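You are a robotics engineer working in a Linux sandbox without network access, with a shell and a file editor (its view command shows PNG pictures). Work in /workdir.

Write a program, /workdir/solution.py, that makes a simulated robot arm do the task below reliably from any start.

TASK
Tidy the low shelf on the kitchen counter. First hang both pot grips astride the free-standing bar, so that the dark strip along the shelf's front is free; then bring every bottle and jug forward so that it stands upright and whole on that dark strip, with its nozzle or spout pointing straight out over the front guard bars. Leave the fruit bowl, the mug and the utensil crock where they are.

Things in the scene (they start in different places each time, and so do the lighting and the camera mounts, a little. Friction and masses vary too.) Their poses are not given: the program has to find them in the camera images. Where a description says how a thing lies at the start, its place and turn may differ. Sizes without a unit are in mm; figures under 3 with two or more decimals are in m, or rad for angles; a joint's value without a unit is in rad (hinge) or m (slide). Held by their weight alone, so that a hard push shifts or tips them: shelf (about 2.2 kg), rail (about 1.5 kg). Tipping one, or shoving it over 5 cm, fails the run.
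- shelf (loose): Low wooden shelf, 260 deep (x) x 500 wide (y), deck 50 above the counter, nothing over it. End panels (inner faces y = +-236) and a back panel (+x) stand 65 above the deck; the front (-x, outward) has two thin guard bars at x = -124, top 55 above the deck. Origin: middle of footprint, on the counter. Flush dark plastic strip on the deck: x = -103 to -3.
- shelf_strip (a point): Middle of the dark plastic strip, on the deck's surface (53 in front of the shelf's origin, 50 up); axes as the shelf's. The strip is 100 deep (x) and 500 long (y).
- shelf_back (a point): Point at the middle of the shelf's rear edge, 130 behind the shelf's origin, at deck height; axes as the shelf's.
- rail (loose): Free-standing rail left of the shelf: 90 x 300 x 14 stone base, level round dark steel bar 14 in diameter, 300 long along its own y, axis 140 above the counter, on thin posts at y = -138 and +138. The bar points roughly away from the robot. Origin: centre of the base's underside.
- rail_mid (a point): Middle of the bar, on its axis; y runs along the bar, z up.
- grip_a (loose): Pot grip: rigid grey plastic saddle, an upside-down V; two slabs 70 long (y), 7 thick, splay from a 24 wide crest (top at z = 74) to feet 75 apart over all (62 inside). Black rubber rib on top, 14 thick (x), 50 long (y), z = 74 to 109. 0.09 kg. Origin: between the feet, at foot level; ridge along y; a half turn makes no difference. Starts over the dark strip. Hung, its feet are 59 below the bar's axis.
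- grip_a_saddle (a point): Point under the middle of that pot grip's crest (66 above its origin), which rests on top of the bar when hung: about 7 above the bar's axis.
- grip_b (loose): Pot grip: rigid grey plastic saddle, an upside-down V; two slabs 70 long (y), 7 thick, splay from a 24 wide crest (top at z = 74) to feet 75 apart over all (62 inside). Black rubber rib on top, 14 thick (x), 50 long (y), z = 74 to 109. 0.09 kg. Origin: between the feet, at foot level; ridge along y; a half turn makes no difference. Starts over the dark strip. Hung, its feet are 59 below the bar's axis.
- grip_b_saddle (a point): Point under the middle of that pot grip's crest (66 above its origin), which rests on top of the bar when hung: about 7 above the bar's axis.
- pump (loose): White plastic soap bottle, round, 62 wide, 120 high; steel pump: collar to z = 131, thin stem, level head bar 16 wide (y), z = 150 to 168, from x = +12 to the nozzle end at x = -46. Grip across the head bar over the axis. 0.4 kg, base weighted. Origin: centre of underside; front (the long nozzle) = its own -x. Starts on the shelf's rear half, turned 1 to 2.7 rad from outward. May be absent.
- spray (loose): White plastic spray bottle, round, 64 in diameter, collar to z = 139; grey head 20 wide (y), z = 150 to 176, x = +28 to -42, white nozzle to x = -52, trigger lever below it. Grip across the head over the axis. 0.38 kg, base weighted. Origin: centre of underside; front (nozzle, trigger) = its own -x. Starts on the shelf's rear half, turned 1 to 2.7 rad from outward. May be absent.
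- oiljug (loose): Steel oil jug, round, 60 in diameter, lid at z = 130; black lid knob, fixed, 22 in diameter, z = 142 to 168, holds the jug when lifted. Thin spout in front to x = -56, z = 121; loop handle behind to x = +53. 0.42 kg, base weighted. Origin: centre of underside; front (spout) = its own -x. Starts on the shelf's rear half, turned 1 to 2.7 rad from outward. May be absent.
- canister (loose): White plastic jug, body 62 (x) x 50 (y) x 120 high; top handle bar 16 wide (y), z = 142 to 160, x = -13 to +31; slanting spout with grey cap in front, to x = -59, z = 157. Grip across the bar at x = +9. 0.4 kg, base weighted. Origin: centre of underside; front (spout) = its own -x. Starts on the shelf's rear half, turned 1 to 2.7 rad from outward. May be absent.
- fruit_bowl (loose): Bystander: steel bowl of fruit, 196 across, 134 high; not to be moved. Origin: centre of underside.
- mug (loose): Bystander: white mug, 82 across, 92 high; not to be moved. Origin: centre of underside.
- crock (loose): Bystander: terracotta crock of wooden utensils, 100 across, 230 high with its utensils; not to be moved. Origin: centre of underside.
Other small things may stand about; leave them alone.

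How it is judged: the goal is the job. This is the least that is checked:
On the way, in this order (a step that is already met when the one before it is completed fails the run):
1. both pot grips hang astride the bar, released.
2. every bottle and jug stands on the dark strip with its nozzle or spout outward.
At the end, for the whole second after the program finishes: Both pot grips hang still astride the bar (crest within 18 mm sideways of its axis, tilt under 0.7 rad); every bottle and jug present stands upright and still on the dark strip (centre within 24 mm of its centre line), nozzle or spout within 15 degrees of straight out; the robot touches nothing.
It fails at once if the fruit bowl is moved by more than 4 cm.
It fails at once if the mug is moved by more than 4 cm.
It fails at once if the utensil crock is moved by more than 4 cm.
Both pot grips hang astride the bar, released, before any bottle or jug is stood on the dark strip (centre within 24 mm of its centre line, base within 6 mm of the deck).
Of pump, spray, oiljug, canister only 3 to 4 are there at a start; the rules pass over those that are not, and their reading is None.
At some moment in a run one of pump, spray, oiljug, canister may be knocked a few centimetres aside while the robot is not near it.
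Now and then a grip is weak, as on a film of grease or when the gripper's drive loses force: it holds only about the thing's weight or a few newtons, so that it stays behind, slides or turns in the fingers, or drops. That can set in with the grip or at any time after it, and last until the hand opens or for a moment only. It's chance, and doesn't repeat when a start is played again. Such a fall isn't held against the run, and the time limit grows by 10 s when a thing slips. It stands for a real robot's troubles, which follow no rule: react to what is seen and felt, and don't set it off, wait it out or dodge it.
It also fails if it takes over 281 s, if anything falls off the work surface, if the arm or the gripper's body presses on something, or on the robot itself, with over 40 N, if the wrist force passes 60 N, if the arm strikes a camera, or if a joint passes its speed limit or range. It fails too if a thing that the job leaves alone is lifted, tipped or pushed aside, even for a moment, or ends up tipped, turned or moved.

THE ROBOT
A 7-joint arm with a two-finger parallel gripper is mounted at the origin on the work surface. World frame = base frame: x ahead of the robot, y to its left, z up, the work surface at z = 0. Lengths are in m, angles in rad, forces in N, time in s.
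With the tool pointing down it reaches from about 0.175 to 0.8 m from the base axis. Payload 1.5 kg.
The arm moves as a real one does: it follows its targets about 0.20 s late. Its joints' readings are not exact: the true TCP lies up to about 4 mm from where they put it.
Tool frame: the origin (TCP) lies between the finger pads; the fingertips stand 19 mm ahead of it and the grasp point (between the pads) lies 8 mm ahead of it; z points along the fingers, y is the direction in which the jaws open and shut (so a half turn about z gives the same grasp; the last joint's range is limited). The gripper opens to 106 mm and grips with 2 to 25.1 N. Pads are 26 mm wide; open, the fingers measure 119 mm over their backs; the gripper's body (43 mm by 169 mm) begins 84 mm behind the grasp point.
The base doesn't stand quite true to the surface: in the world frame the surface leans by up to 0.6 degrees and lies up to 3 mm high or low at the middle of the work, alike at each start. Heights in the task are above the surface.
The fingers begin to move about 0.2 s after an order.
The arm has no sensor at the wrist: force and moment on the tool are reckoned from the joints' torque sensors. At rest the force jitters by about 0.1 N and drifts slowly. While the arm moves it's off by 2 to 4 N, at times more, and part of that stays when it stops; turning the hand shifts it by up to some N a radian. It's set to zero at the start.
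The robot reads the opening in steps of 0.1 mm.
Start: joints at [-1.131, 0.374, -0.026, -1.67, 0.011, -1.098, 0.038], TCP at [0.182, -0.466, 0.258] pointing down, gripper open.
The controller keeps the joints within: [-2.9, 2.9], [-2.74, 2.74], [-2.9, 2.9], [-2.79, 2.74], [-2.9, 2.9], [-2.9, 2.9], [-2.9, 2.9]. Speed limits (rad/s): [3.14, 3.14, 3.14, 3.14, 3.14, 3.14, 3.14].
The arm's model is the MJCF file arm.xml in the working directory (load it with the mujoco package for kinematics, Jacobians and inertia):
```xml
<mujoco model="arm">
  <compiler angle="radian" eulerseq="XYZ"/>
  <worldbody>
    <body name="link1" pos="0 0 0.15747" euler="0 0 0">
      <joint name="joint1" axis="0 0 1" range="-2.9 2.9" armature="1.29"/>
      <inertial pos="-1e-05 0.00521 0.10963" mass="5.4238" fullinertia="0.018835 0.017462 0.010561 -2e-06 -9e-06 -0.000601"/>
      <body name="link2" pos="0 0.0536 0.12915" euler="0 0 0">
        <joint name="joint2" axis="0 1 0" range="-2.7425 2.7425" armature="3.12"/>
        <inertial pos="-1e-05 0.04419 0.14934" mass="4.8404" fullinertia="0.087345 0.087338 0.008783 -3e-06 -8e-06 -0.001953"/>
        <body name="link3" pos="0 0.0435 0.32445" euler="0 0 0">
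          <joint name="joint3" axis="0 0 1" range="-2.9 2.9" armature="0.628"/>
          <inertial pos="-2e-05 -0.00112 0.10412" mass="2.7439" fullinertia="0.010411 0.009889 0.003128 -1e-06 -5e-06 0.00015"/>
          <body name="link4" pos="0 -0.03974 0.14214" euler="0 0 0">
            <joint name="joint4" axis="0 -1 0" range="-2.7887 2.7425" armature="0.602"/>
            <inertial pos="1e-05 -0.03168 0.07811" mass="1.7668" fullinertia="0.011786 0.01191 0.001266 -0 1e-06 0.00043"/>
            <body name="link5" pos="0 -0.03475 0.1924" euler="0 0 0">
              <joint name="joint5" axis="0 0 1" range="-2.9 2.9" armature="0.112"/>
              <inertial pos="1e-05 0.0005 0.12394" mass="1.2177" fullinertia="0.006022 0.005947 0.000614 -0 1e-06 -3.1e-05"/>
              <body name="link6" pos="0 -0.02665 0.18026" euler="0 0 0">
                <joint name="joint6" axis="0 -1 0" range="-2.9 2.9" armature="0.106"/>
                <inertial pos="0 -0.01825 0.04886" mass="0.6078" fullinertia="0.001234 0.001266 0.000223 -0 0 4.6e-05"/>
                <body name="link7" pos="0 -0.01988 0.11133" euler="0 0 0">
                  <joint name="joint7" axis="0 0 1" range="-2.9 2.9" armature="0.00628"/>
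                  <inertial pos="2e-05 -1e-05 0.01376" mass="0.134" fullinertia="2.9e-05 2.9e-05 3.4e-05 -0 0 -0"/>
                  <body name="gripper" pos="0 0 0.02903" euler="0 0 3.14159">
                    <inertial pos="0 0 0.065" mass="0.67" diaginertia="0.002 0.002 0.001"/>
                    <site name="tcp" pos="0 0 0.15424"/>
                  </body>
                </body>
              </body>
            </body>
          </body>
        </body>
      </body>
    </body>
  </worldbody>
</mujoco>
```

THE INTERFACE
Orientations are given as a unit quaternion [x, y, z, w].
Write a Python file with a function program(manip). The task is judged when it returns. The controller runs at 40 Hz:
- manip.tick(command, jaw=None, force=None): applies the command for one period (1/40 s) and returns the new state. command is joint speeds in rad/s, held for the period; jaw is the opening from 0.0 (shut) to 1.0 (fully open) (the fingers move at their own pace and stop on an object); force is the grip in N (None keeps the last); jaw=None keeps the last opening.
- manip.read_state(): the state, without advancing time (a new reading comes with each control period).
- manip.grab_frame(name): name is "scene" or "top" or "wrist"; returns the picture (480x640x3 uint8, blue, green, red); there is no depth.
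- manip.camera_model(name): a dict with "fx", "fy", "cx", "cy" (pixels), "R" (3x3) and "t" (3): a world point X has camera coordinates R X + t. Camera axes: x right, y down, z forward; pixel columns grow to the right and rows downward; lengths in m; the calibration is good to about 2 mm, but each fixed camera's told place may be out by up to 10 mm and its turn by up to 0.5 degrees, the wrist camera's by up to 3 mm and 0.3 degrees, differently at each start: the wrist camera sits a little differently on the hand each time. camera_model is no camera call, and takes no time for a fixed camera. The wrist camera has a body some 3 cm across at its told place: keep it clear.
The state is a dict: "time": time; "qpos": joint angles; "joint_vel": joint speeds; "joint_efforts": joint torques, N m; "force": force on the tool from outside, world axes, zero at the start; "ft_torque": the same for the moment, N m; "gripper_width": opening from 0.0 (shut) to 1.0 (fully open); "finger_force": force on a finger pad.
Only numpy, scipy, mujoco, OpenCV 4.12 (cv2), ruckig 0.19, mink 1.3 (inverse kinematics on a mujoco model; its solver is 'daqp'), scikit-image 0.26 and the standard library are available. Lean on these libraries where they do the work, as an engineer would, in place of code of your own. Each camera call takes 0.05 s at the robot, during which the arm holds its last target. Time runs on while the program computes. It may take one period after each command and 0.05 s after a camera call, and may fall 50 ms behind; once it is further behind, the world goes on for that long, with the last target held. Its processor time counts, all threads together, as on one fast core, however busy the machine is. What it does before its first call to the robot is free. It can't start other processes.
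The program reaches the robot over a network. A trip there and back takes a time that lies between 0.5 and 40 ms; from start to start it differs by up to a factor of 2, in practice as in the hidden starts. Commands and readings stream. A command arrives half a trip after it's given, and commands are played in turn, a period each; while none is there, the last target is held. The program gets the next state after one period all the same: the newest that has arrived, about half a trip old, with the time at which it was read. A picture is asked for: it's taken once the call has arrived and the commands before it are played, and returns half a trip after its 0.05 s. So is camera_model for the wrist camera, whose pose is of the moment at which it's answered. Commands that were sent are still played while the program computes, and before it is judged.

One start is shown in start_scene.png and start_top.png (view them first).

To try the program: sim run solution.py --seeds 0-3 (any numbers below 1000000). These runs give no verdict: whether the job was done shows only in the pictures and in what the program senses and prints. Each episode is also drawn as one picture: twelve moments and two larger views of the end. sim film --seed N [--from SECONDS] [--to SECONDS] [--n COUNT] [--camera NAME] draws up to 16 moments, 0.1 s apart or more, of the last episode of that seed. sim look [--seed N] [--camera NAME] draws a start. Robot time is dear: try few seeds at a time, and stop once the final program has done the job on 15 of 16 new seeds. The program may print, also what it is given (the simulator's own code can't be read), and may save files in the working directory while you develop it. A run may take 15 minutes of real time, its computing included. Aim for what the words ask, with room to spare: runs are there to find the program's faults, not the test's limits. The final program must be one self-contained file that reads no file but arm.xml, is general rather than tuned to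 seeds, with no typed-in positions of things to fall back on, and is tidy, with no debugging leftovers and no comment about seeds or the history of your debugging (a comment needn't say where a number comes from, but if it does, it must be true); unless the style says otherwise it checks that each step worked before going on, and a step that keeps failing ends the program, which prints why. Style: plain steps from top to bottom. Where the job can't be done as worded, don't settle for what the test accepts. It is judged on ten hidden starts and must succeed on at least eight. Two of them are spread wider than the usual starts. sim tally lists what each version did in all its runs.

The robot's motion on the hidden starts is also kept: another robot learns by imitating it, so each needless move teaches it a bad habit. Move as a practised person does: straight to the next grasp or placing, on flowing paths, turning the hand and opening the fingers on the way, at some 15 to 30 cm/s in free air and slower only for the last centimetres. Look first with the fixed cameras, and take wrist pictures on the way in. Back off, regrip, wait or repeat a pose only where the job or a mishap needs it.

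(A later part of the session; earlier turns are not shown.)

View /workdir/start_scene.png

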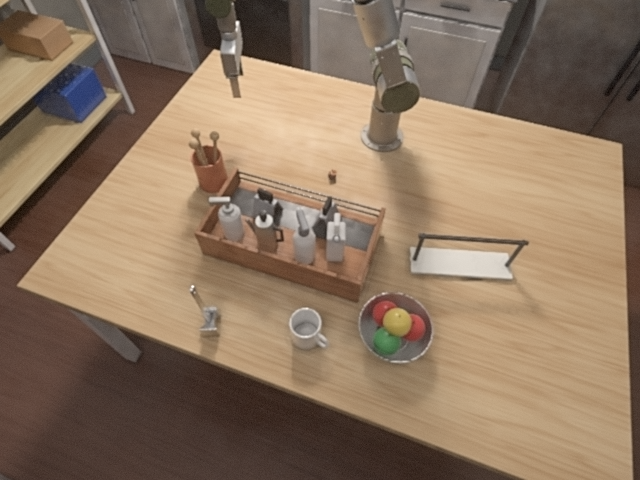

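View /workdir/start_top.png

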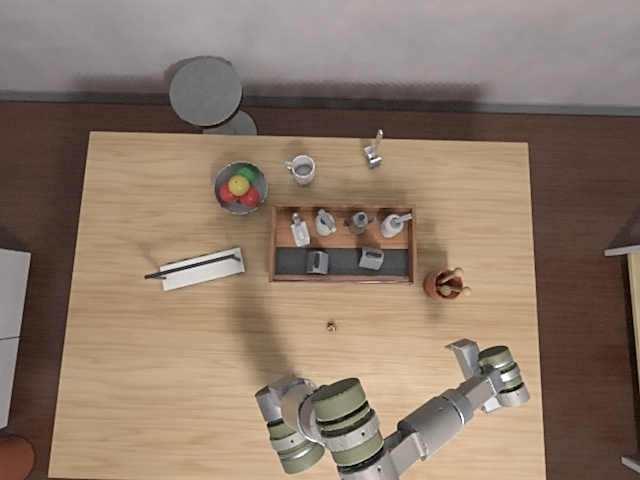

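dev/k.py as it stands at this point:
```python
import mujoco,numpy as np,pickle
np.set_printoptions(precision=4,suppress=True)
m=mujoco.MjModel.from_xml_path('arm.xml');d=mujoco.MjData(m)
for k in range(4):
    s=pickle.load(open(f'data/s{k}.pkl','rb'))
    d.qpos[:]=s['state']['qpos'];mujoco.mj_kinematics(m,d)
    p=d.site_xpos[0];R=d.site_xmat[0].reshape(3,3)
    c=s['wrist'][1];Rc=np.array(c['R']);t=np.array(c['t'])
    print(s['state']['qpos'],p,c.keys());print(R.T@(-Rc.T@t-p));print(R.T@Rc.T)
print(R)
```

```bash
cd /workdir; cat > dev/a_head.py <<'E'
"""Tidy the shelf: hang both pot grips on the bar, then stand the bottles on the strip, facing out.

The file runs: shapes, vision, the arm, path planning, the steps of the job, and program() last.
Poses are 4x4 matrices in the world frame. Shapes are written in mm; all else is in m, rad and s.
"""
import itertools

import cv2
import mink
import mujoco
import numpy as np
import ruckig
from scipy.spatial import ConvexHull
from scipy.spatial.transform import Rotation

cv2.setNumThreads(1)


class Failure(Exception):
    """A step that cannot be brought to work."""


def pose(x=0.0, y=0.0, z=0.0, yaw=0.0):
    c, s = np.cos(yaw), np.sin(yaw)
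    return np.array([[c, -s, 0, x], [s, c, 0, y], [0, 0, 1, z], [0, 0, 0, 1.0]])


def turn(rotvec):
    T = np.eye(4)
    T[:3, :3] = cv2.Rodrigues(np.array(rotvec, float))[0]
    return T


def apply(T, points):
    return np.asarray(points) @ T[:3, :3].T + T[:3, 3]


def yaw_of(T):
    return np.arctan2(T[1, 0] - T[0, 1], T[0, 0] + T[1, 1])


def tilt_of(T):
    return np.arccos(np.clip(T[2, 2], -1, 1))


def wrap(angle, period=2 * np.pi):
    return (angle + period / 2) % period - period / 2


inv = np.linalg.inv
norm = np.linalg.norm


E
cat > dev/b_shapes.py <<'E'
# ---------------------------------------------------------------- shapes

ANY, WHITE, GREY, DARK, BLACK, WOOD = range(6)  # the tones that a part can have


def box(x, y, z):
    """Corners of a box; each side is (from, to), or a half width about zero."""
    return np.array(list(itertools.product(*[s if np.ndim(s) else (-s, s) for s in (x, y, z)])))


def rod(a, b, radius, sides=12):
    across = np.linalg.svd([np.subtract(b, a)])[2][1:]
    angles = np.arange(sides) * 2 * np.pi / sides
    ring = radius * np.c_[np.cos(angles), np.sin(angles)] @ across
    return np.r_[ring + a, ring + b]


def lathe(*profile, sides=20):
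    angles = np.arange(sides) * 2 * np.pi / sides
    return np.array([(r * np.cos(a), r * np.sin(a), z) for r, z in profile for a in angles])


class Shape:
    """A union of convex parts, each (corners, tone), with samples on their edges and faces."""

    def __init__(self, parts, spacing=0.005):
        rng = np.random.default_rng(0)
        self.corners = [corners / 1000 for corners, _ in parts]
        planes, edges, faces = [], [], []
        for corners, (_, tone) in zip(self.corners, parts):
            hull = ConvexHull(corners)
            normals = hull.equations[:, :3]
            planes.append(np.unique(hull.equations.round(5), axis=0))
            for i, triangle in enumerate(corners[hull.simplices]):
                area = norm(np.cross(triangle[1] - triangle[0], triangle[2] - triangle[0])) / 2
                count = int(area / (2 * spacing) ** 2 + rng.random()) if tone != ANY else 0
                faces += [[*mix @ triangle, *normals[i], tone] for mix in rng.dirichlet([1, 1, 1], count)]
                for k, j in enumerate(hull.neighbors[i]):
                    if j > i and normals[i] @ normals[j] < 0.9999:
                        a, b = np.delete(triangle, k, axis=0)
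                        length = norm(b - a)
                        count = int(np.ceil(length / spacing))
                        edges += [[*a + (b - a) * (n + 0.5) / count, *(b - a) / count, *normals[i], *normals[j]]
                                  for n in range(count)]
        self.first_plane = np.cumsum([0] + [len(p) for p in planes[:-1]])
        self.planes = np.vstack(planes).astype(np.float32)
        self.edges = np.array(edges)
        self.faces = np.array(faces).reshape(-1, 7)
        self.sharp = (self.edges[:, 6:9] * self.edges[:, 9:]).sum(1) < 0.6
        self.centre = np.vstack(self.corners).mean(0)

    def hides(self, points, eye):
        """For each point: does the line from it to the eye pass through a part?"""
        offset = self.planes[:, 3:] + np.float32(0.0003)
        here = self.planes[:, :3] @ points.T.astype(np.float32) + offset
        there = self.planes[:, :3] @ eye[:, None].astype(np.float32) + offset
        fall = here - there
        crossing = here / (fall + np.float32(1e-12))
        enter = np.maximum.reduceat(np.where(fall > 0, crossing, 0), self.first_plane)
        leave = np.minimum.reduceat(np.where(fall < 0, crossing, 1), self.first_plane)
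        return (enter < leave).any(0)

    def seen_edges(self, eye):
        """The outline and creases seen from the eye, as points and short steps along the edge."""
        ray = eye - self.edges[:, :3]
        left, right = (ray * self.edges[:, 6:9]).sum(1) > 0, (ray * self.edges[:, 9:]).sum(1) > 0
        edges = self.edges[(left ^ right) | (left & self.sharp)]
        edges = edges[~self.hides(edges[:, :3], eye)]
        return edges[:, :3], edges[:, 3:6]

    def seen_faces(self, eye):
        faces = self.faces[((eye - self.faces[:, :3]) * self.faces[:, 3:6]).sum(1) > 0]
        faces = faces[~self.hides(faces[:, :3], eye)]
        return faces[:, :3], faces[:, 6].astype(int)


def slab(side):
    return np.array([(side * x, y, z) for x, z in ((37.5, 2.5), (31, 0), (5.5, 70), (12, 73)) for y in (-35, 35)])


SHELF = Shape([
    (box((-3, 118), 236, (36, 50)), WOOD), (box((-103, -3), 236, (36, 50)), GREY),
    (box((-130, -103), 236, (36, 50)), ANY), (box((118, 130), 236, (0, 115)), WOOD),
    (box(130, (236, 250), (0, 115)), WOOD), (box(130, (-250, -236), (0, 115)), WOOD),
    (rod((-124, -236, 102), (-124, 236, 102), 3), ANY), (rod((-124, -236, 78), (-124, 236, 78), 3), ANY),
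], spacing=0.02)
RAIL = Shape([
    (box(45, 150, (0, 14)), WHITE), (rod((0, -150, 140), (0, 150, 140), 7), DARK),
    (rod((0, -138, 14), (0, -138, 140), 6), DARK), (rod((0, 138, 14), (0, 138, 140), 6), DARK),
], spacing=0.009)
POT_GRIP = Shape([
    (slab(1), DARK), (slab(-1), DARK), (box(12, 35, (66, 74)), DARK), (box(7, 25, (74, 109)), BLACK),
], spacing=0.004)
BOTTLES = {
    "pump": Shape([
        (lathe((29, 0), (31, 4), (31, 104), (25, 117), (15, 120)), WHITE), (lathe((14, 120), (14, 131)), GREY),
        (rod((0, 0, 131), (0, 0, 150), 5), GREY), (box((-46, 12), 8, (150, 168)), GREY),
        (box((-46, -36), 5, (142, 150)), GREY)]),
    "spray": Shape([
        (lathe((30, 0), (32, 4), (32, 95), (24, 114), (14, 125)), WHITE), (lathe((15, 125), (15, 139)), DARK),
        (rod((0, 0, 139), (0, 0, 150), 9), DARK), (box((-42, 28), 10, (150, 176)), GREY),
        (rod((-52, 0, 166), (-42, 0, 166), 6), WHITE), (rod((-26, 0, 150), (-38, 0, 118), 4), WHITE)]),
    "oiljug": Shape([
        (lathe((30, 0), (30, 100), (22, 126)), ANY), (lathe((23, 126), (23, 130)), GREY),
        (rod((0, 0, 130), (0, 0, 142), 5), BLACK), (rod((0, 0, 142), (0, 0, 168), 11), BLACK),
        (rod((-27, 0, 55), (-54, 0, 121), 5), GREY), (rod((25, 0, 105), (52, 0, 105), 4), BLACK),
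        (rod((49, 0, 45), (49, 0, 105), 4), BLACK), (rod((28, 0, 42), (52, 0, 45), 4), BLACK)]),
    "canister": Shape([
        (box(31, 25, (0, 120)), WHITE), (box((-13, 31), 8, (142, 160)), WHITE),
        (box((-13, -5), 6, (120, 142)), WHITE), (box((23, 31), 6, (120, 142)), WHITE),
        (rod((-20, 0, 116), (-43, 0, 143), 9), WHITE), (rod((-42, 0, 142), (-50, 0, 151), 11), GREY)]),
}


E
cat > dev/c_vision.py <<'E'
# ---------------------------------------------------------------- vision

DIRECTIONS = 8


class View:
    """One picture with its camera; `camera` is the camera's pose, `masked` what is hidden in it."""

    def __init__(self, image, model, camera=None):
        self.image = image
        self.focal = np.array([model["fx"], model["fy"]], np.float32)
        self.middle = np.array([model["cx"], model["cy"]], np.float32)
        self.camera = camera_pose(model) if camera is None else camera
        self.size = np.array(image.shape[1::-1])
        self.masked = np.zeros(image.shape[:2], np.uint8)
        blue, green, red = cv2.split(cv2.GaussianBlur(image.astype(np.float32), (0, 0), 0.7))
        total = blue + green + red + 45
        warmth = (red - blue) / total
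        self.light = cv2.log(total / np.median(total[120:400:8, 120:520:8]))
        self.warmth = warmth
        self.features = cv2.merge([self.light, 3 * warmth])
        self.cache = {}

    def project(self, points):
        """Pixels of points given in the camera's frame."""
        return points[..., :2] / np.maximum(points[..., 2:], 0.02) * self.focal + self.middle

    def shows(self, pixels):
        inside = ((pixels > 3) & (pixels < self.size - 4)).all(1)
        u, v = np.clip(pixels, 0, self.size - 1).astype(int).T
        return inside & (self.masked[v, u] == 0)

    def mask(self, corners):
        """Hide the convex body with these corners in the world."""
        pixels = self.project(apply(inv(self.camera), corners))
        cv2.fillConvexPoly(self.masked, cv2.convexHull(pixels.astype(np.int32)), 1)

    def scores(self, shrink):
        """Maps from -1 to 1, at 1/shrink of the size: one for each edge direction and each tone."""
        if shrink not in self.cache:
            fine = max(1, shrink // 2)
            size = (self.size[0] // shrink, self.size[1] // shrink)
            features = cv2.resize(self.features, None, fx=1 / fine, fy=1 / fine, interpolation=cv2.INTER_AREA)
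            (lx, wx), (ly, wy) = (cv2.split(cv2.Sobel(features, -1, i, 1 - i, scale=1 / 8)) for i in (1, 0))
            xx, yy, xy = lx * lx + wx * wx, ly * ly + wy * wy, lx * ly + wx * wy
            total = xx + yy + 0.05 ** 2
            cos2, sin2, light, warmth = (cv2.resize(m, size, interpolation=cv2.INTER_AREA)
                                         for m in ((xx - yy) / total, 2 * xy / total, self.light, self.warmth))
            angles = np.arange(DIRECTIONS, dtype=np.float32) * (2 * np.pi / DIRECTIONS)
            grey = (0.11 - warmth) / 0.05
            tones = [0 * grey, np.minimum(grey, (light + 0.45) / 0.2), grey,
                     np.minimum(grey, (-0.1 - light) / 0.2), (-0.6 - light) / 0.3, (warmth - 0.16) / 0.04]
            maps = np.clip([cos2 * np.cos(a) + sin2 * np.sin(a) for a in angles] + tones, -1, 1)
            maps *= self.masked[::shrink, ::shrink][:size[1], :size[0]] == 0
            maps[:, [0, -1]] = maps[:, :, [0, -1]] = 0
            self.cache[shrink] = maps
        return self.cache[shrink]


def camera_pose(model):
    T = np.eye(4)
    T[:3, :3], T[:3, 3] = model["R"], model["t"]
    return inv(T)


def in_sight(view, points, others):
    """Which of these world points are in the picture, and behind none of the other (shape, pose)?"""
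    seen = view.shows(view.project(apply(inv(view.camera), points)))
    for shape, T in others:
        if seen.any():
            back = inv(T)
            seen[seen] = ~shape.hides(apply(back, points[seen]), apply(back, view.camera[:3, 3]))
    return seen


def outline(view, shape, T, others=()):
    """The shape's edges in this view: world points, pixels, normals in the picture, lengths in pixels."""
    points, steps = shape.seen_edges(apply(inv(T), view.camera[:3, 3]))
    seen = in_sight(view, apply(T, points), others)
    points, steps = points[seen], steps[seen]
    to_camera = inv(view.camera) @ T
    pixels = view.project(apply(to_camera, points))
    along = view.project(apply(to_camera, points + steps)) - pixels
    lengths = norm(along, axis=1) + 1e-9
    return apply(T, points), pixels, along[:, ::-1] * [1, -1] / lengths[:, None], lengths


def grid(half_x, half_y, step, yaw=0.0):
    """Level shifts that cover a rectangle."""
    xs, ys = (np.arange(-round(h / step), round(h / step) + 1) * step for h in (half_x, half_y))
    return apply(pose(yaw=yaw), np.stack(np.meshgrid(xs, ys, [0]), -1).reshape(-1, 3))


def turned(T, angles):
    """The pose turned about the vertical through its origin by each of the angles."""
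    return [pose(*T[:3, 3], a) @ pose(*-T[:3, 3]) @ T for a in angles]


def circle(count, span=2 * np.pi):
    return np.arange(count) * span / count


def search(views, shape, poses, shifts, step, others=()):
    """Score each pose at each shift by how well its edges and tones agree with the pictures."""
    table = np.zeros((len(poses), len(shifts)))
    for view in views:
        to_camera = inv(view.camera)
        depth = max(apply(to_camera @ poses[0], shape.centre)[2], 0.1)
        shrink = 2 ** int(np.clip(round(np.log2(0.8 * step * view.focal[0] / depth)), 0, 3))
        maps = view.scores(shrink)
        height, width = maps.shape[1:]
        lens = np.eye(3)
        lens[[0, 1], [0, 1]], lens[:2, 2] = view.focal / shrink, (view.middle + 0.5) / shrink
        moves = (lens @ to_camera[:3, :3] @ shifts.T).astype(np.float32)
        for row, T in zip(table, poses):
            points, _, normals, lengths = outline(view, shape, T, others)
            spots, tones = shape.seen_faces(apply(inv(T), view.camera[:3, 3]))
            spots = apply(T, spots)
            seen = in_sight(view, spots, others)
            spots, tones = spots[seen], tones[seen]
            directions = np.round(np.arctan2(normals[:, 1], normals[:, 0]) * DIRECTIONS / np.pi).astype(int)
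            layers = np.r_[directions % DIRECTIONS, DIRECTIONS + tones].astype(np.int32)
            share = np.bincount(tones)[tones] ** -0.5
            weights = np.r_[lengths / (lengths.sum() + 1), 0.4 * share / (share.sum() + 1)].astype(np.float32)
            rays = (lens @ apply(to_camera, np.r_[points, spots]).T).astype(np.float32)
            u, v, w = rays[:, :, None] + moves[:, None, :]
            u, v = np.clip(u / w, 0, width - 1).astype(np.int32), np.clip(v / w, 0, height - 1).astype(np.int32)
            row += weights @ maps.take((layers[:, None] * height + v) * width + u)
    return table


def peaks(table, poses, shifts, count, apart):
    """The best poses of a search, at places at least `apart` from each other."""
    best, found = table.max(0), []
    for _ in range(count):
        i = best.argmax()
        found.append(pose(*shifts[i]) @ poses[table[:, i].argmax()])
        best = np.where(norm(shifts - shifts[i], axis=1) < apart, -np.inf, best)
    return found


def nearest_edges(view, pixels, normals, reach):
    """Look along each normal for an edge that runs the right way: its distance and strength (0 to 1)."""
    offsets = np.arange(-reach - 2, reach + 3, dtype=np.float32)
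    line = pixels[:, None] + normals[:, None] * offsets[:, None]
    aside = normals[:, None, ::-1] * [1, -1]
    left, right = (cv2.remap(view.features, (line + s).astype(np.float32), None, cv2.INTER_LINEAR,
                             borderMode=cv2.BORDER_REPLICATE) for s in (aside, -aside))
    both = left + right
    across, along = (both[:, 2:] - both[:, :-2]) / 4, (left - right)[:, 1:-1] / 2
    slope = np.hypot(across[..., 0], across[..., 1])
    clean = np.maximum(slope - 2 * np.hypot(along[..., 0], along[..., 1]), 0)[:, 1:-1]
    before, here, after = slope[:, :-2], slope[:, 1:-1], slope[:, 2:]
    strength = clean ** 2 / (clean ** 2 + 0.025 ** 2) * ((here >= before) & (here > after))
    where = offsets[2:-2] + 0.5 * (after - before) / np.maximum(2 * here - before - after, 1e-6)
    pick = np.arange(len(pixels)), (strength * np.exp(-(offsets[2:-2] / reach) ** 2)).argmax(1)
    return np.where(strength[pick] > 0, where[pick], 0), strength[pick]


def fit(views, shape, T, freedom, others=(), reaches=(6, 4, 3, 2, 2)):
    """Draw the shape's edges onto the pictures' edges; returns the pose and the share that match.

    freedom is how far the pose may be out: along the world's x, y, z and about them.
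    """
    stiffness = np.diag(1 / np.maximum(freedom, 1e-6) ** 2)
    moved, match = np.zeros(6), 0.0
    for reach in reaches:
        rows = []
        for view in views:
            points, pixels, normals, lengths = outline(view, shape, T, others)
            if len(points) == 0:
                continue
            errors, strengths = nearest_edges(view, pixels, normals, reach)
            local = apply(inv(view.camera), points)
            slope = normals * view.focal / local[:, 2:]
            slope = np.c_[slope, -(slope * local[:, :2]).sum(1) / local[:, 2]] @ view.camera[:3, :3].T
            rows.append(np.c_[slope, np.cross(points - T[:3, 3], slope), errors, strengths, lengths])
        if not rows:
            return T, 0.0
        rows = np.vstack(rows)
        J, (errors, strengths, lengths) = rows[:, :6], rows[:, 6:].T
        step = np.zeros(6)
        for scale in (reach / 1.5, reach / 3, reach / 3):
            weights = strengths * np.minimum(lengths / 6, 1) / (1 + ((errors - J @ step) / scale) ** 2) ** 2
            step = np.linalg.solve(J.T * weights @ J + stiffness, J.T * weights @ errors - stiffness @ moved)
        moved += step
        T = pose(*T[:3, 3] + step[:3]) @ turn(step[3:]) @ pose(*-T[:3, 3]) @ T
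        match = lengths @ (strengths * np.exp(-((errors - J @ step) / 1.5) ** 2)) / (lengths.sum() + 20)
    return T, match


E
cat > dev/lib.py <<'E'
import os,pickle,time
os.environ['OPENBLAS_NUM_THREADS']='1'
for f in ('a_head','b_shapes','c_vision'): exec(compile(open(f'dev/{f}.py').read(),f'dev/{f}.py','exec'))
np.set_printoptions(precision=4,suppress=True,linewidth=200)
def draw(view,items,k=2,crop=None,occl=True):
    im=cv2.resize(view.image.astype(np.uint8),None,fx=k,fy=k,interpolation=cv2.INTER_CUBIC)
    for i,(s,T) in enumerate(items):
        col={id(BOTTLES['pump']):(0,0,255),id(BOTTLES['spray']):(255,0,0),id(BOTTLES['oiljug']):(0,255,255),id(BOTTLES['canister']):(255,0,255)}.get(id(s),(0,255,0))
        _,px,n,l=outline(view,s,T,items[:i]+items[i+1:] if occl else ())
        for p,nn,ll in zip(px,n,l):
            t=nn[::-1]*[1,-1]*ll*.3
            cv2.line(im,tuple((((p-t+.5)*k-.5)*16).astype(int).tolist()),tuple((((p+t+.5)*k-.5)*16).astype(int).tolist()),col,1,cv2.LINE_AA,4)
    if crop is not None:
        c,w,h=crop;p=view.project(apply(inv(view.camera),c))*k
        im=cv2.getRectSubPix(im,(w,h),(int(p[0])+.5,int(p[1])+.5))
    return im
def sheet(name,ims,n):
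    ims=ims+[ims[0]*0]*(-len(ims)%n)
    cv2.imwrite(f'pics/{name}.png',np.vstack([np.hstack(ims[i:i+n]) for i in range(0,len(ims),n)]))
def desc(T): return '[%.1f %.1f %.1f yaw %.1f tilt %.2f %.2f]'%(*T[:3,3]*1000,np.degrees(yaw_of(T)),np.degrees(T[0,2]),np.degrees(T[1,2]))
E
cat > dev/t1.py <<'E'
exec(open('dev/lib.py').read())
import sys
def survey(top,scene):
    t0=time.time()
    P=turned(pose(.5,0),np.arange(-.6,.61,.06));S=grid(.25,.35,.014)
    T=peaks(search([top],SHELF,P,S,.014),P,S,1,0)[0]
    fr=[.02,.02,.008,.01,.01,.05]
    T,m=fit([top],SHELF,T,fr)
    S=grid(.04,.04,.005);T2=peaks(search([scene],SHELF,[T],S,.005),[T],S,1,0)[0]
    T2,m2=fit([scene],SHELF,T2,fr)
    print('shelf',desc(T),round(m,2),desc(T2),round(m2,2),time.time()-t0)
    scene.camera=T@inv(T2)@scene.camera
    V=[top,scene];items=[(SHELF,T)]
    P=turned(pose(.4,.45,T[2,3]),circle(30,np.pi));S=grid(.35,.35,.014)
    R=peaks(search(V,RAIL,P,S,.014),P,S,1,0)[0];R,m=fit(V,RAIL,R,[.02,.02,.008,0,0,.1]);print('rail',desc(R),round(m,2),time.time()-t0)
    items.append((RAIL,R))
    for name,sh in list(BOTTLES.items())+[('grip',POT_GRIP)]:
        P=turned(T@pose(0,0,.05),circle(8,np.pi if name=='grip' else 2*np.pi));S=grid(.1,.21,.006,yaw_of(T));res=[]
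        for C in peaks(search(V,sh,P,S,.006),P,S,4,.05):
            P2=turned(C,circle(24));S2=grid(.009,.009,.003);tb=search(V,sh,P2,S2,.003,items[:1])
            C=peaks(tb,P2,S2,1,0)[0];C,m=fit(V,sh,C,[.01,.01,0,0,0,.3],items[:1],(3,2,2))
            b=tb.max(1);i=b.argmax();alt=b[abs(wrap(circle(24)-circle(24)[i],np.pi if name=='grip' else 2*np.pi))>.6].max()
            res.append((tb.max(),m,alt,C))
        res.sort(key=lambda r:-r[0]);print(' ',name,' | '.join('%.2f %.2f alt %.2f (%.0f %.0f %.0f)'%(a,b,c,*(inv(T)@C)[:2,3]*1000,np.degrees(yaw_of(inv(T)@C))) for a,b,c,C in res))
        items+=[(sh,r[3]) for r in res[:2 if name=='grip' else 1]]
    print(time.time()-t0)
    return items
if __name__=='__main__':
  ims=[]
  for k in range(12):
    s=pickle.load(open(f'data/s{k}.pkl','rb'));top,scene=View(*s['top']),View(*s['scene']);print(k)
    items=survey(top,scene)
    if k==0: pickle.dump([T for s,T in items],open('data/it0.pkl','wb'))
    ims+=[draw(v,items,3,(apply(items[0][1],[0,0,.08]),640,400)) for v in (top,)]
  sheet('a',ims,3)
E
python dev/t1.py
```

View /workdir/pics/a.png

```text
0
shelf [478.8 -158.1 -0.9 yaw -8.0 tilt -0.14 0.19] 0.65 [462.6 -156.6 7.4 yaw -7.9 tilt 0.06 0.14] 0.5 0.4470806121826172
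rail [448.2 375.4 -0.8 yaw 8.5 tilt 0.00 -0.00] 0.76 1.3163390159606934
  pump 1.73 0.56 alt 1.32 (72 49 -38) | 1.56 0.45 alt 1.37 (60 173 -63) | 1.15 0.29 alt 1.06 (74 -55 -102) | 0.72 0.20 alt 0.56 (-35 -120 -30)
  spray 1.58 0.54 alt 1.31 (60 173 -65) | 1.30 0.40 alt 1.22 (73 49 -47) | 0.93 0.27 alt 0.87 (66 -46 89) | 0.53 0.17 alt 0.45 (-6 -107 -89)
  oiljug 0.94 0.38 alt 0.89 (71 -163 -85) | 0.77 0.31 alt 0.70 (75 51 45) | 0.61 0.21 alt 0.61 (66 173 17) | 0.42 0.14 alt 0.40 (84 -44 -49)
  canister 1.34 0.43 alt 0.91 (75 -47 85) | 0.87 0.28 alt 0.69 (63 175 -67) | 0.82 0.27 alt 0.79 (76 53 121) | 0.42 0.11 alt 0.40 (27 -66 147)
  grip 1.27 0.41 alt 0.69 (-61 42 45) | 1.20 0.37 alt 0.60 (-44 -130 55) | 0.63 0.16 alt 0.59 (-57 -28 -0) | 0.56 0.12 alt 0.21 (-71 -83 152)
4.505290269851685
1
shelf [577.5 -14.8 -7.5 yaw 7.2 tilt 0.02 0.08] 0.61 [587.8 -28.6 -8.1 yaw 7.4 tilt -0.26 0.07] 0.5 0.39070868492126465
rail [360.5 321.6 -9.3 yaw 176.7 tilt 0.00 0.00] 0.66 1.2943885326385498
  pump 1.55 0.48 alt 1.34 (64 49 -2) | 1.51 0.53 alt 1.26 (68 -44 8) | 1.08 0.32 alt 1.07 (30 -166 -64) | 0.65 0.22 alt 0.56 (-60 -21 81)
  spray 1.62 0.55 alt 1.28 (65 49 1) | 1.21 0.43 alt 1.02 (68 -44 9) | 0.93 0.28 alt 0.79 (28 -166 113) | 0.67 0.22 alt 0.67 (-63 -32 -78)
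  oiljug 1.31 0.46 alt 1.01 (50 177 -25) | 0.79 0.28 alt 0.78 (68 -43 -16) | 0.63 0.27 alt 0.58 (63 52 -11) | 0.61 0.20 alt 0.59 (-33 -21 77)
  canister 1.23 0.42 alt 0.95 (28 -169 119) | 1.03 0.25 alt 0.97 (65 49 3) | 0.80 0.24 alt 0.74 (64 -45 8) | 0.42 0.22 alt 0.27 (19 29 180)
  grip 1.47 0.41 alt 0.63 (-49 112 -118) | 1.37 0.47 alt 0.77 (-59 -26 -176) | 0.86 0.18 alt 0.57 (-50 -127 25) | 0.64 0.13 alt 0.48 (-37 175 -10)
4.3353636264801025
2
shelf [570.4 -79.1 2.5 yaw -6.6 tilt -0.24 0.03] 0.66 [568.4 -85.7 -1.0 yaw -6.7 tilt 0.51 -0.38] 0.46 0.40430545806884766
rail [412.4 258.0 13.4 yaw 163.8 tilt 0.00 -0.00] 0.64 1.2935891151428223
  pump 1.04 0.30 alt 0.85 (49 47 -16) | 0.98 0.27 alt 0.82 (64 -49 -120) | 0.88 0.30 alt 0.75 (16 -137 -75) | 0.45 0.16 alt 0.44 (21 -52 -58)
  spray 0.95 0.26 alt 0.87 (66 -48 -134) | 0.95 0.32 alt 0.89 (37 62 -15) | 0.76 0.24 alt 0.73 (31 -121 100) | 0.62 0.20 alt 0.56 (26 -46 71)
  oiljug 0.72 0.22 alt 0.53 (33 -40 -166) | 0.68 0.22 alt 0.59 (50 184 -19) | 0.47 0.16 alt 0.42 (-44 28 96) | 0.46 0.12 alt 0.38 (-33 115 -104)
  canister 0.79 0.32 alt 0.71 (20 -124 100) | 0.70 0.15 alt 0.63 (59 53 14) | 0.66 0.21 alt 0.62 (57 -41 -7) | 0.52 0.17 alt 0.25 (35 -166 -92)
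  grip 1.01 0.29 alt 0.65 (-50 117 159) | 1.01 0.30 alt 0.64 (-40 -39 -24) | 0.81 0.18 alt 0.64 (-31 183 -2) | 0.76 0.29 alt 0.70 (-75 -91 -173)
4.47726583480835
3
shelf [556.4 -42.9 -0.4 yaw 1.5 tilt -0.03 0.11] 0.7 [557.3 -37.7 -4.6 yaw 1.4 tilt 0.03 0.20] 0.51 0.35400843620300293
rail [364.9 301.3 -1.9 yaw 167.5 tilt -0.00 -0.00] 0.72 1.0386381149291992
  pump 1.67 0.48 alt 1.49 (68 41 -17) | 1.64 0.51 alt 1.44 (74 -170 109) | 1.26 0.34 alt 1.20 (41 155 -165) | 0.45 0.18 alt 0.43 (27 24 166)
  spray 1.70 0.53 alt 1.37 (69 41 -16) | 1.33 0.38 alt 1.21 (73 -171 119) | 1.21 0.33 alt 1.15 (40 155 17) | 0.47 0.21 alt 0.38 (51 100 -95)
  oiljug 1.21 0.38 alt 1.20 (2 -44 -121) | 0.77 0.25 alt 0.76 (78 -171 -28) | 0.69 0.26 alt 0.54 (38 156 -163) | 0.67 0.25 alt 0.62 (60 39 -166)
  canister 1.45 0.42 alt 1.36 (44 156 15) | 0.97 0.17 alt 0.92 (72 43 -0) | 0.92 0.26 alt 0.77 (75 -168 -61) | 0.50 0.11 alt 0.43 (32 38 -162)
  grip 1.49 0.40 alt 0.87 (-52 90 -42) | 1.44 0.41 alt 0.63 (-34 -161 -22) | 0.86 0.25 alt 0.73 (-61 -122 -8) | 0.63 0.08 alt 0.58 (-44 208 65)
3.899376153945923
4
shelf [512.2 -161.5 -13.0 yaw -7.1 tilt -0.22 -0.00] 0.61 [506.8 -165.1 0.1 yaw -6.5 tilt 0.20 0.48] 0.53 0.44525575637817383
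rail [582.7 292.6 -14.6 yaw 167.7 tilt 0.00 -0.00] 0.73 1.2250292301177979
  pump 1.48 0.50 alt 1.24 (61 181 -171) | 1.41 0.38 alt 1.28 (65 -60 -115) | 0.70 0.20 alt 0.68 (-32 115 -65) | 0.67 0.21 alt 0.56 (-36 -102 -46)
  spray 1.41 0.42 alt 1.20 (64 -59 -119) | 1.25 0.37 alt 1.19 (64 183 -169) | 0.72 0.18 alt 0.65 (-24 103 -64) | 0.60 0.25 alt 0.60 (-10 5 -89)
  oiljug 1.08 0.52 alt 0.99 (75 61 118) | 0.65 0.26 alt 0.61 (61 178 -161) | 0.51 0.20 alt 0.39 (63 -61 -132) | 0.47 0.16 alt 0.37 (25 124 -141)
  canister 0.86 0.23 alt 0.83 (59 177 15) | 0.85 0.22 alt 0.74 (62 -58 -129) | 0.62 0.23 alt 0.61 (-29 107 -77) | 0.39 0.17 alt 0.36 (-43 -10 -87)
  grip 1.18 0.33 alt 0.58 (-37 -106 -130) | 1.12 0.42 alt 0.67 (-24 112 -163) | 0.53 0.13 alt 0.32 (-61 -202 105) | 0.49 0.24 alt 0.35 (-66 201 -1)
4.298577308654785
5
shelf [464.8 -258.3 -9.2 yaw 0.5 tilt -0.19 0.25] 0.68 [477.1 -269.4 -7.6 yaw 1.4 tilt -1.14 0.85] 0.46 0.304767370223999
rail [410.9 429.6 12.1 yaw 6.7 tilt -0.00 0.00] 0.7 0.9917120933532715
  pump 1.37 0.39 alt 1.21 (-19 59 -20) | 1.25 0.34 alt 1.06 (60 -163 -43) | 0.71 0.17 alt 0.66 (-54 46 -61) | 0.53 0.30 alt 0.42 (-6 151 -95)
  spray 1.18 0.35 alt 1.04 (61 -164 -48) | 1.09 0.32 alt 0.94 (-21 60 -22) | 0.65 0.28 alt 0.65 (-1 156 88) | 0.45 0.12 alt 0.43 (-16 -91 125)
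  oiljug 0.89 0.23 alt 0.81 (-28 56 -110) | 0.86 0.29 alt 0.69 (71 -49 134) | 0.85 0.18 alt 0.84 (-20 -93 -94) | 0.68 0.15 alt 0.65 (-2 159 -92)
  canister 0.83 0.23 alt 0.67 (-20 63 40) | 0.78 0.21 alt 0.72 (59 -151 -55) | 0.47 0.19 alt 0.38 (19 -184 -59) | 0.42 0.18 alt 0.39 (-66 47 112)
  grip 1.19 0.31 alt 0.86 (-51 -106 -148) | 1.10 0.37 alt 0.69 (-16 163 -12) | 0.92 0.23 alt 0.62 (-20 -15 0) | 0.79 0.21 alt 0.68 (-50 201 179)
3.3179543018341064
6
shelf [490.1 -64.5 -1.3 yaw -1.7 tilt -0.02 0.09] 0.67 [508.4 -58.0 9.4 yaw -2.0 tilt 1.89 -0.22] 0.51 0.2973191738128662
rail [503.4 398.7 3.6 yaw 174.4 tilt -0.00 -0.00] 0.66 1.0310750007629395
  pump 1.22 0.36 alt 1.02 (41 24 87) | 0.86 0.21 alt 0.84 (32 -146 -16) | 0.80 0.27 alt 0.58 (-59 125 94) | 0.52 0.21 alt 0.49 (67 144 -20)
  spray 0.93 0.31 alt 0.75 (37 23 90) | 0.79 0.24 alt 0.74 (28 -144 -5) | 0.72 0.22 alt 0.61 (-57 120 92) | 0.53 0.19 alt 0.40 (-29 181 93)
  oiljug 0.67 0.28 alt 0.62 (70 141 -20) | 0.65 0.11 alt 0.54 (-10 7 -148) | 0.59 0.14 alt 0.57 (-27 117 -71) | 0.57 0.23 alt 0.55 (27 22 -153)
  canister 0.88 0.30 alt 0.73 (22 -135 -18) | 0.63 0.24 alt 0.55 (-52 121 -85) | 0.61 0.16 alt 0.57 (43 19 88) | 0.26 0.06 alt 0.19 (-64 191 121)
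  grip 1.08 0.43 alt 0.55 (-58 119 5) | 1.05 0.36 alt 0.57 (-61 -15 -98) | 0.69 0.23 alt 0.50 (-64 49 1) | 0.53 0.25 alt 0.45 (-63 -83 -6)
4.0817711353302
7
shelf [510.3 -141.7 -1.9 yaw 5.3 tilt 0.04 0.19] 0.61 [500.1 -132.7 1.1 yaw 4.9 tilt 0.26 0.26] 0.54 0.307941198348999
rail [336.3 392.1 -1.7 yaw 4.2 tilt -0.00 0.00] 0.74 1.3150577545166016
  pump 1.74 0.55 alt 1.50 (62 -176 116) | 1.61 0.49 alt 1.53 (59 -61 131) | 1.23 0.26 alt 1.12 (54 164 -34) | 0.51 0.15 alt 0.50 (67 -119 127)
  spray 1.67 0.57 alt 1.54 (59 -61 133) | 1.29 0.41 alt 1.27 (62 -176 118) | 1.09 0.23 alt 0.95 (52 174 -28) | 0.39 0.14 alt 0.35 (25 -141 93)
  oiljug 0.79 0.30 alt 0.75 (63 -177 -66) | 0.69 0.26 alt 0.67 (51 -63 153) | 0.54 0.16 alt 0.51 (18 157 -179) | 0.45 0.15 alt 0.35 (-25 -155 -84)
  canister 1.21 0.42 alt 1.10 (45 169 -23) | 1.06 0.29 alt 0.86 (59 -176 -60) | 0.97 0.26 alt 0.94 (61 -61 118) | 0.42 0.16 alt 0.39 (15 -81 -135)
  grip 1.39 0.48 alt 0.62 (-55 67 103) | 1.16 0.35 alt 0.77 (-48 -113 -32) | 0.74 0.23 alt 0.69 (-58 -184 -7) | 0.69 0.17 alt 0.52 (-42 4 -180)
5.0520853996276855
8
shelf [569.6 -116.5 -1.5 yaw 4.3 tilt -0.16 -0.09] 0.68 [577.6 -115.8 -4.5 yaw 4.3 tilt -0.41 0.27] 0.52 0.42140841484069824
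rail [520.4 292.7 -4.1 yaw 175.3 tilt -0.00 0.00] 0.75 1.425382137298584
  pump 1.61 0.52 alt 1.21 (55 164 117) | 1.42 0.37 alt 1.18 (67 -169 -106) | 1.09 0.28 alt 1.01 (53 73 -167) | 0.66 0.25 alt 0.44 (-64 -80 -95)
  spray 1.27 0.43 alt 1.14 (68 -169 -110) | 1.21 0.37 alt 0.99 (60 164 108) | 0.99 0.25 alt 0.89 (53 72 -166) | 0.60 0.24 alt 0.51 (-39 -81 -92)
  oiljug 1.05 0.48 alt 1.04 (57 -81 -154) | 0.63 0.28 alt 0.62 (59 167 156) | 0.59 0.13 alt 0.47 (-31 -63 90) | 0.55 0.20 alt 0.49 (66 -171 -132)
  canister 1.27 0.43 alt 1.19 (54 73 -170) | 0.92 0.20 alt 0.80 (62 -171 -59) | 0.74 0.22 alt 0.73 (66 165 -81) | 0.46 0.13 alt 0.46 (24 -113 144)
  grip 1.45 0.48 alt 0.65 (-59 -78 174) | 1.20 0.37 alt 0.49 (-50 99 138) | 0.81 0.20 alt 0.56 (-57 -28 86) | 0.64 0.29 alt 0.59 (-61 199 180)
5.114114284515381
9
shelf [512.6 -88.4 -3.8 yaw 4.2 tilt -0.44 0.02] 0.66 [504.2 -100.6 3.2 yaw 4.6 tilt -0.97 0.05] 0.52 0.31578803062438965
rail [499.2 379.0 -6.0 yaw 15.5 tilt -0.00 -0.00] 0.68 0.9432573318481445
  pump 1.22 0.34 alt 1.04 (60 193 44) | 1.09 0.25 alt 1.08 (57 -47 -44) | 1.02 0.18 alt 0.96 (43 71 134) | 0.61 0.22 alt 0.36 (-48 136 56)
  spray 1.09 0.33 alt 1.02 (54 -39 -62) | 0.92 0.23 alt 0.87 (48 69 -47) | 0.86 0.25 alt 0.73 (65 193 53) | 0.46 0.15 alt 0.38 (-43 140 56)
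  oiljug 0.67 0.26 alt 0.44 (67 -172 -54) | 0.65 0.20 alt 0.51 (20 82 134) | 0.63 0.13 alt 0.46 (60 -105 -65) | 0.51 0.18 alt 0.46 (59 190 41)
  canister 0.86 0.30 alt 0.77 (48 77 -33) | 0.72 0.30 alt 0.60 (51 -41 -63) | 0.62 0.13 alt 0.61 (62 179 -90) | 0.30 0.15 alt 0.24 (-53 133 -116)
  grip 1.01 0.29 alt 0.65 (-47 -78 19) | 0.80 0.28 alt 0.55 (-66 141 -32) | 0.74 0.18 alt 0.56 (-49 -155 -158) | 0.61 0.18 alt 0.33 (-15 8 -157)
3.1584277153015137
10
shelf [542.5 -180.0 -4.7 yaw -7.4 tilt -0.06 0.04] 0.65 [548.5 -185.6 1.8 yaw -7.4 tilt -0.22 0.19] 0.52 0.2797510623931885
rail [328.2 250.9 -7.8 yaw 166.4 tilt 0.00 0.00] 0.74 1.008328914642334
  pump 1.60 0.51 alt 1.19 (59 -44 44) | 1.34 0.38 alt 1.22 (53 62 117) | 1.01 0.24 alt 0.99 (50 173 1) | 0.38 0.21 alt 0.19 (21 151 178)
  spray 1.46 0.41 alt 1.19 (54 63 119) | 1.24 0.39 alt 1.00 (58 -45 44) | 0.91 0.23 alt 0.84 (58 170 177) | 0.34 0.10 alt 0.24 (24 136 -164)
  oiljug 1.20 0.46 alt 1.12 (68 -165 109) | 0.74 0.32 alt 0.66 (61 -45 -135) | 0.67 0.18 alt 0.54 (57 66 2) | 0.59 0.13 alt 0.46 (11 137 -166)
  canister 1.15 0.39 alt 0.95 (57 171 176) | 0.75 0.17 alt 0.59 (57 64 122) | 0.70 0.23 alt 0.63 (56 -49 41) | 0.25 0.12 alt 0.22 (70 3 91)
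  grip 1.32 0.41 alt 0.72 (-37 112 -111) | 1.20 0.36 alt 0.75 (-44 -107 -95) | 0.81 0.14 alt 0.51 (-60 -197 109) | 0.59 0.19 alt 0.35 (-41 196 -178)
3.1720399856567383
11
shelf [565.1 -92.7 -2.6 yaw -4.6 tilt 0.02 0.03] 0.49 [576.5 -96.6 14.1 yaw -5.9 tilt 1.81 -0.38] 0.44 0.2566547393798828
rail [363.4 376.9 -7.8 yaw 13.0 tilt 0.00 0.00] 0.68 0.946070671081543
  pump 1.09 0.35 alt 0.82 (58 167 14) | 0.94 0.32 alt 0.76 (54 -23 59) | 0.89 0.21 alt 0.83 (-18 17 -166) | 0.56 0.23 alt 0.45 (2 169 -163)
  spray 0.93 0.33 alt 0.79 (49 182 17) | 0.85 0.28 alt 0.76 (-23 34 -169) | 0.83 0.27 alt 0.76 (62 -42 64) | 0.57 0.11 alt 0.51 (24 3 47)
  oiljug 0.52 0.26 alt 0.32 (63 -166 -28) | 0.47 0.18 alt 0.40 (34 -34 -163) | 0.40 0.14 alt 0.40 (-24 15 -90) | 0.30 0.13 alt 0.23 (36 146 -122)
  canister 0.95 0.27 alt 0.79 (-21 18 -168) | 0.63 0.19 alt 0.62 (13 172 -179) | 0.63 0.19 alt 0.52 (58 166 15) | 0.61 0.17 alt 0.52 (59 -38 73)
  grip 0.88 0.30 alt 0.45 (-49 132 77) | 0.84 0.33 alt 0.47 (-47 -168 -5) | 0.57 0.18 alt 0.43 (-30 -67 -19) | 0.38 0.08 alt 0.37 (-57 196 -64)
3.753290891647339
```

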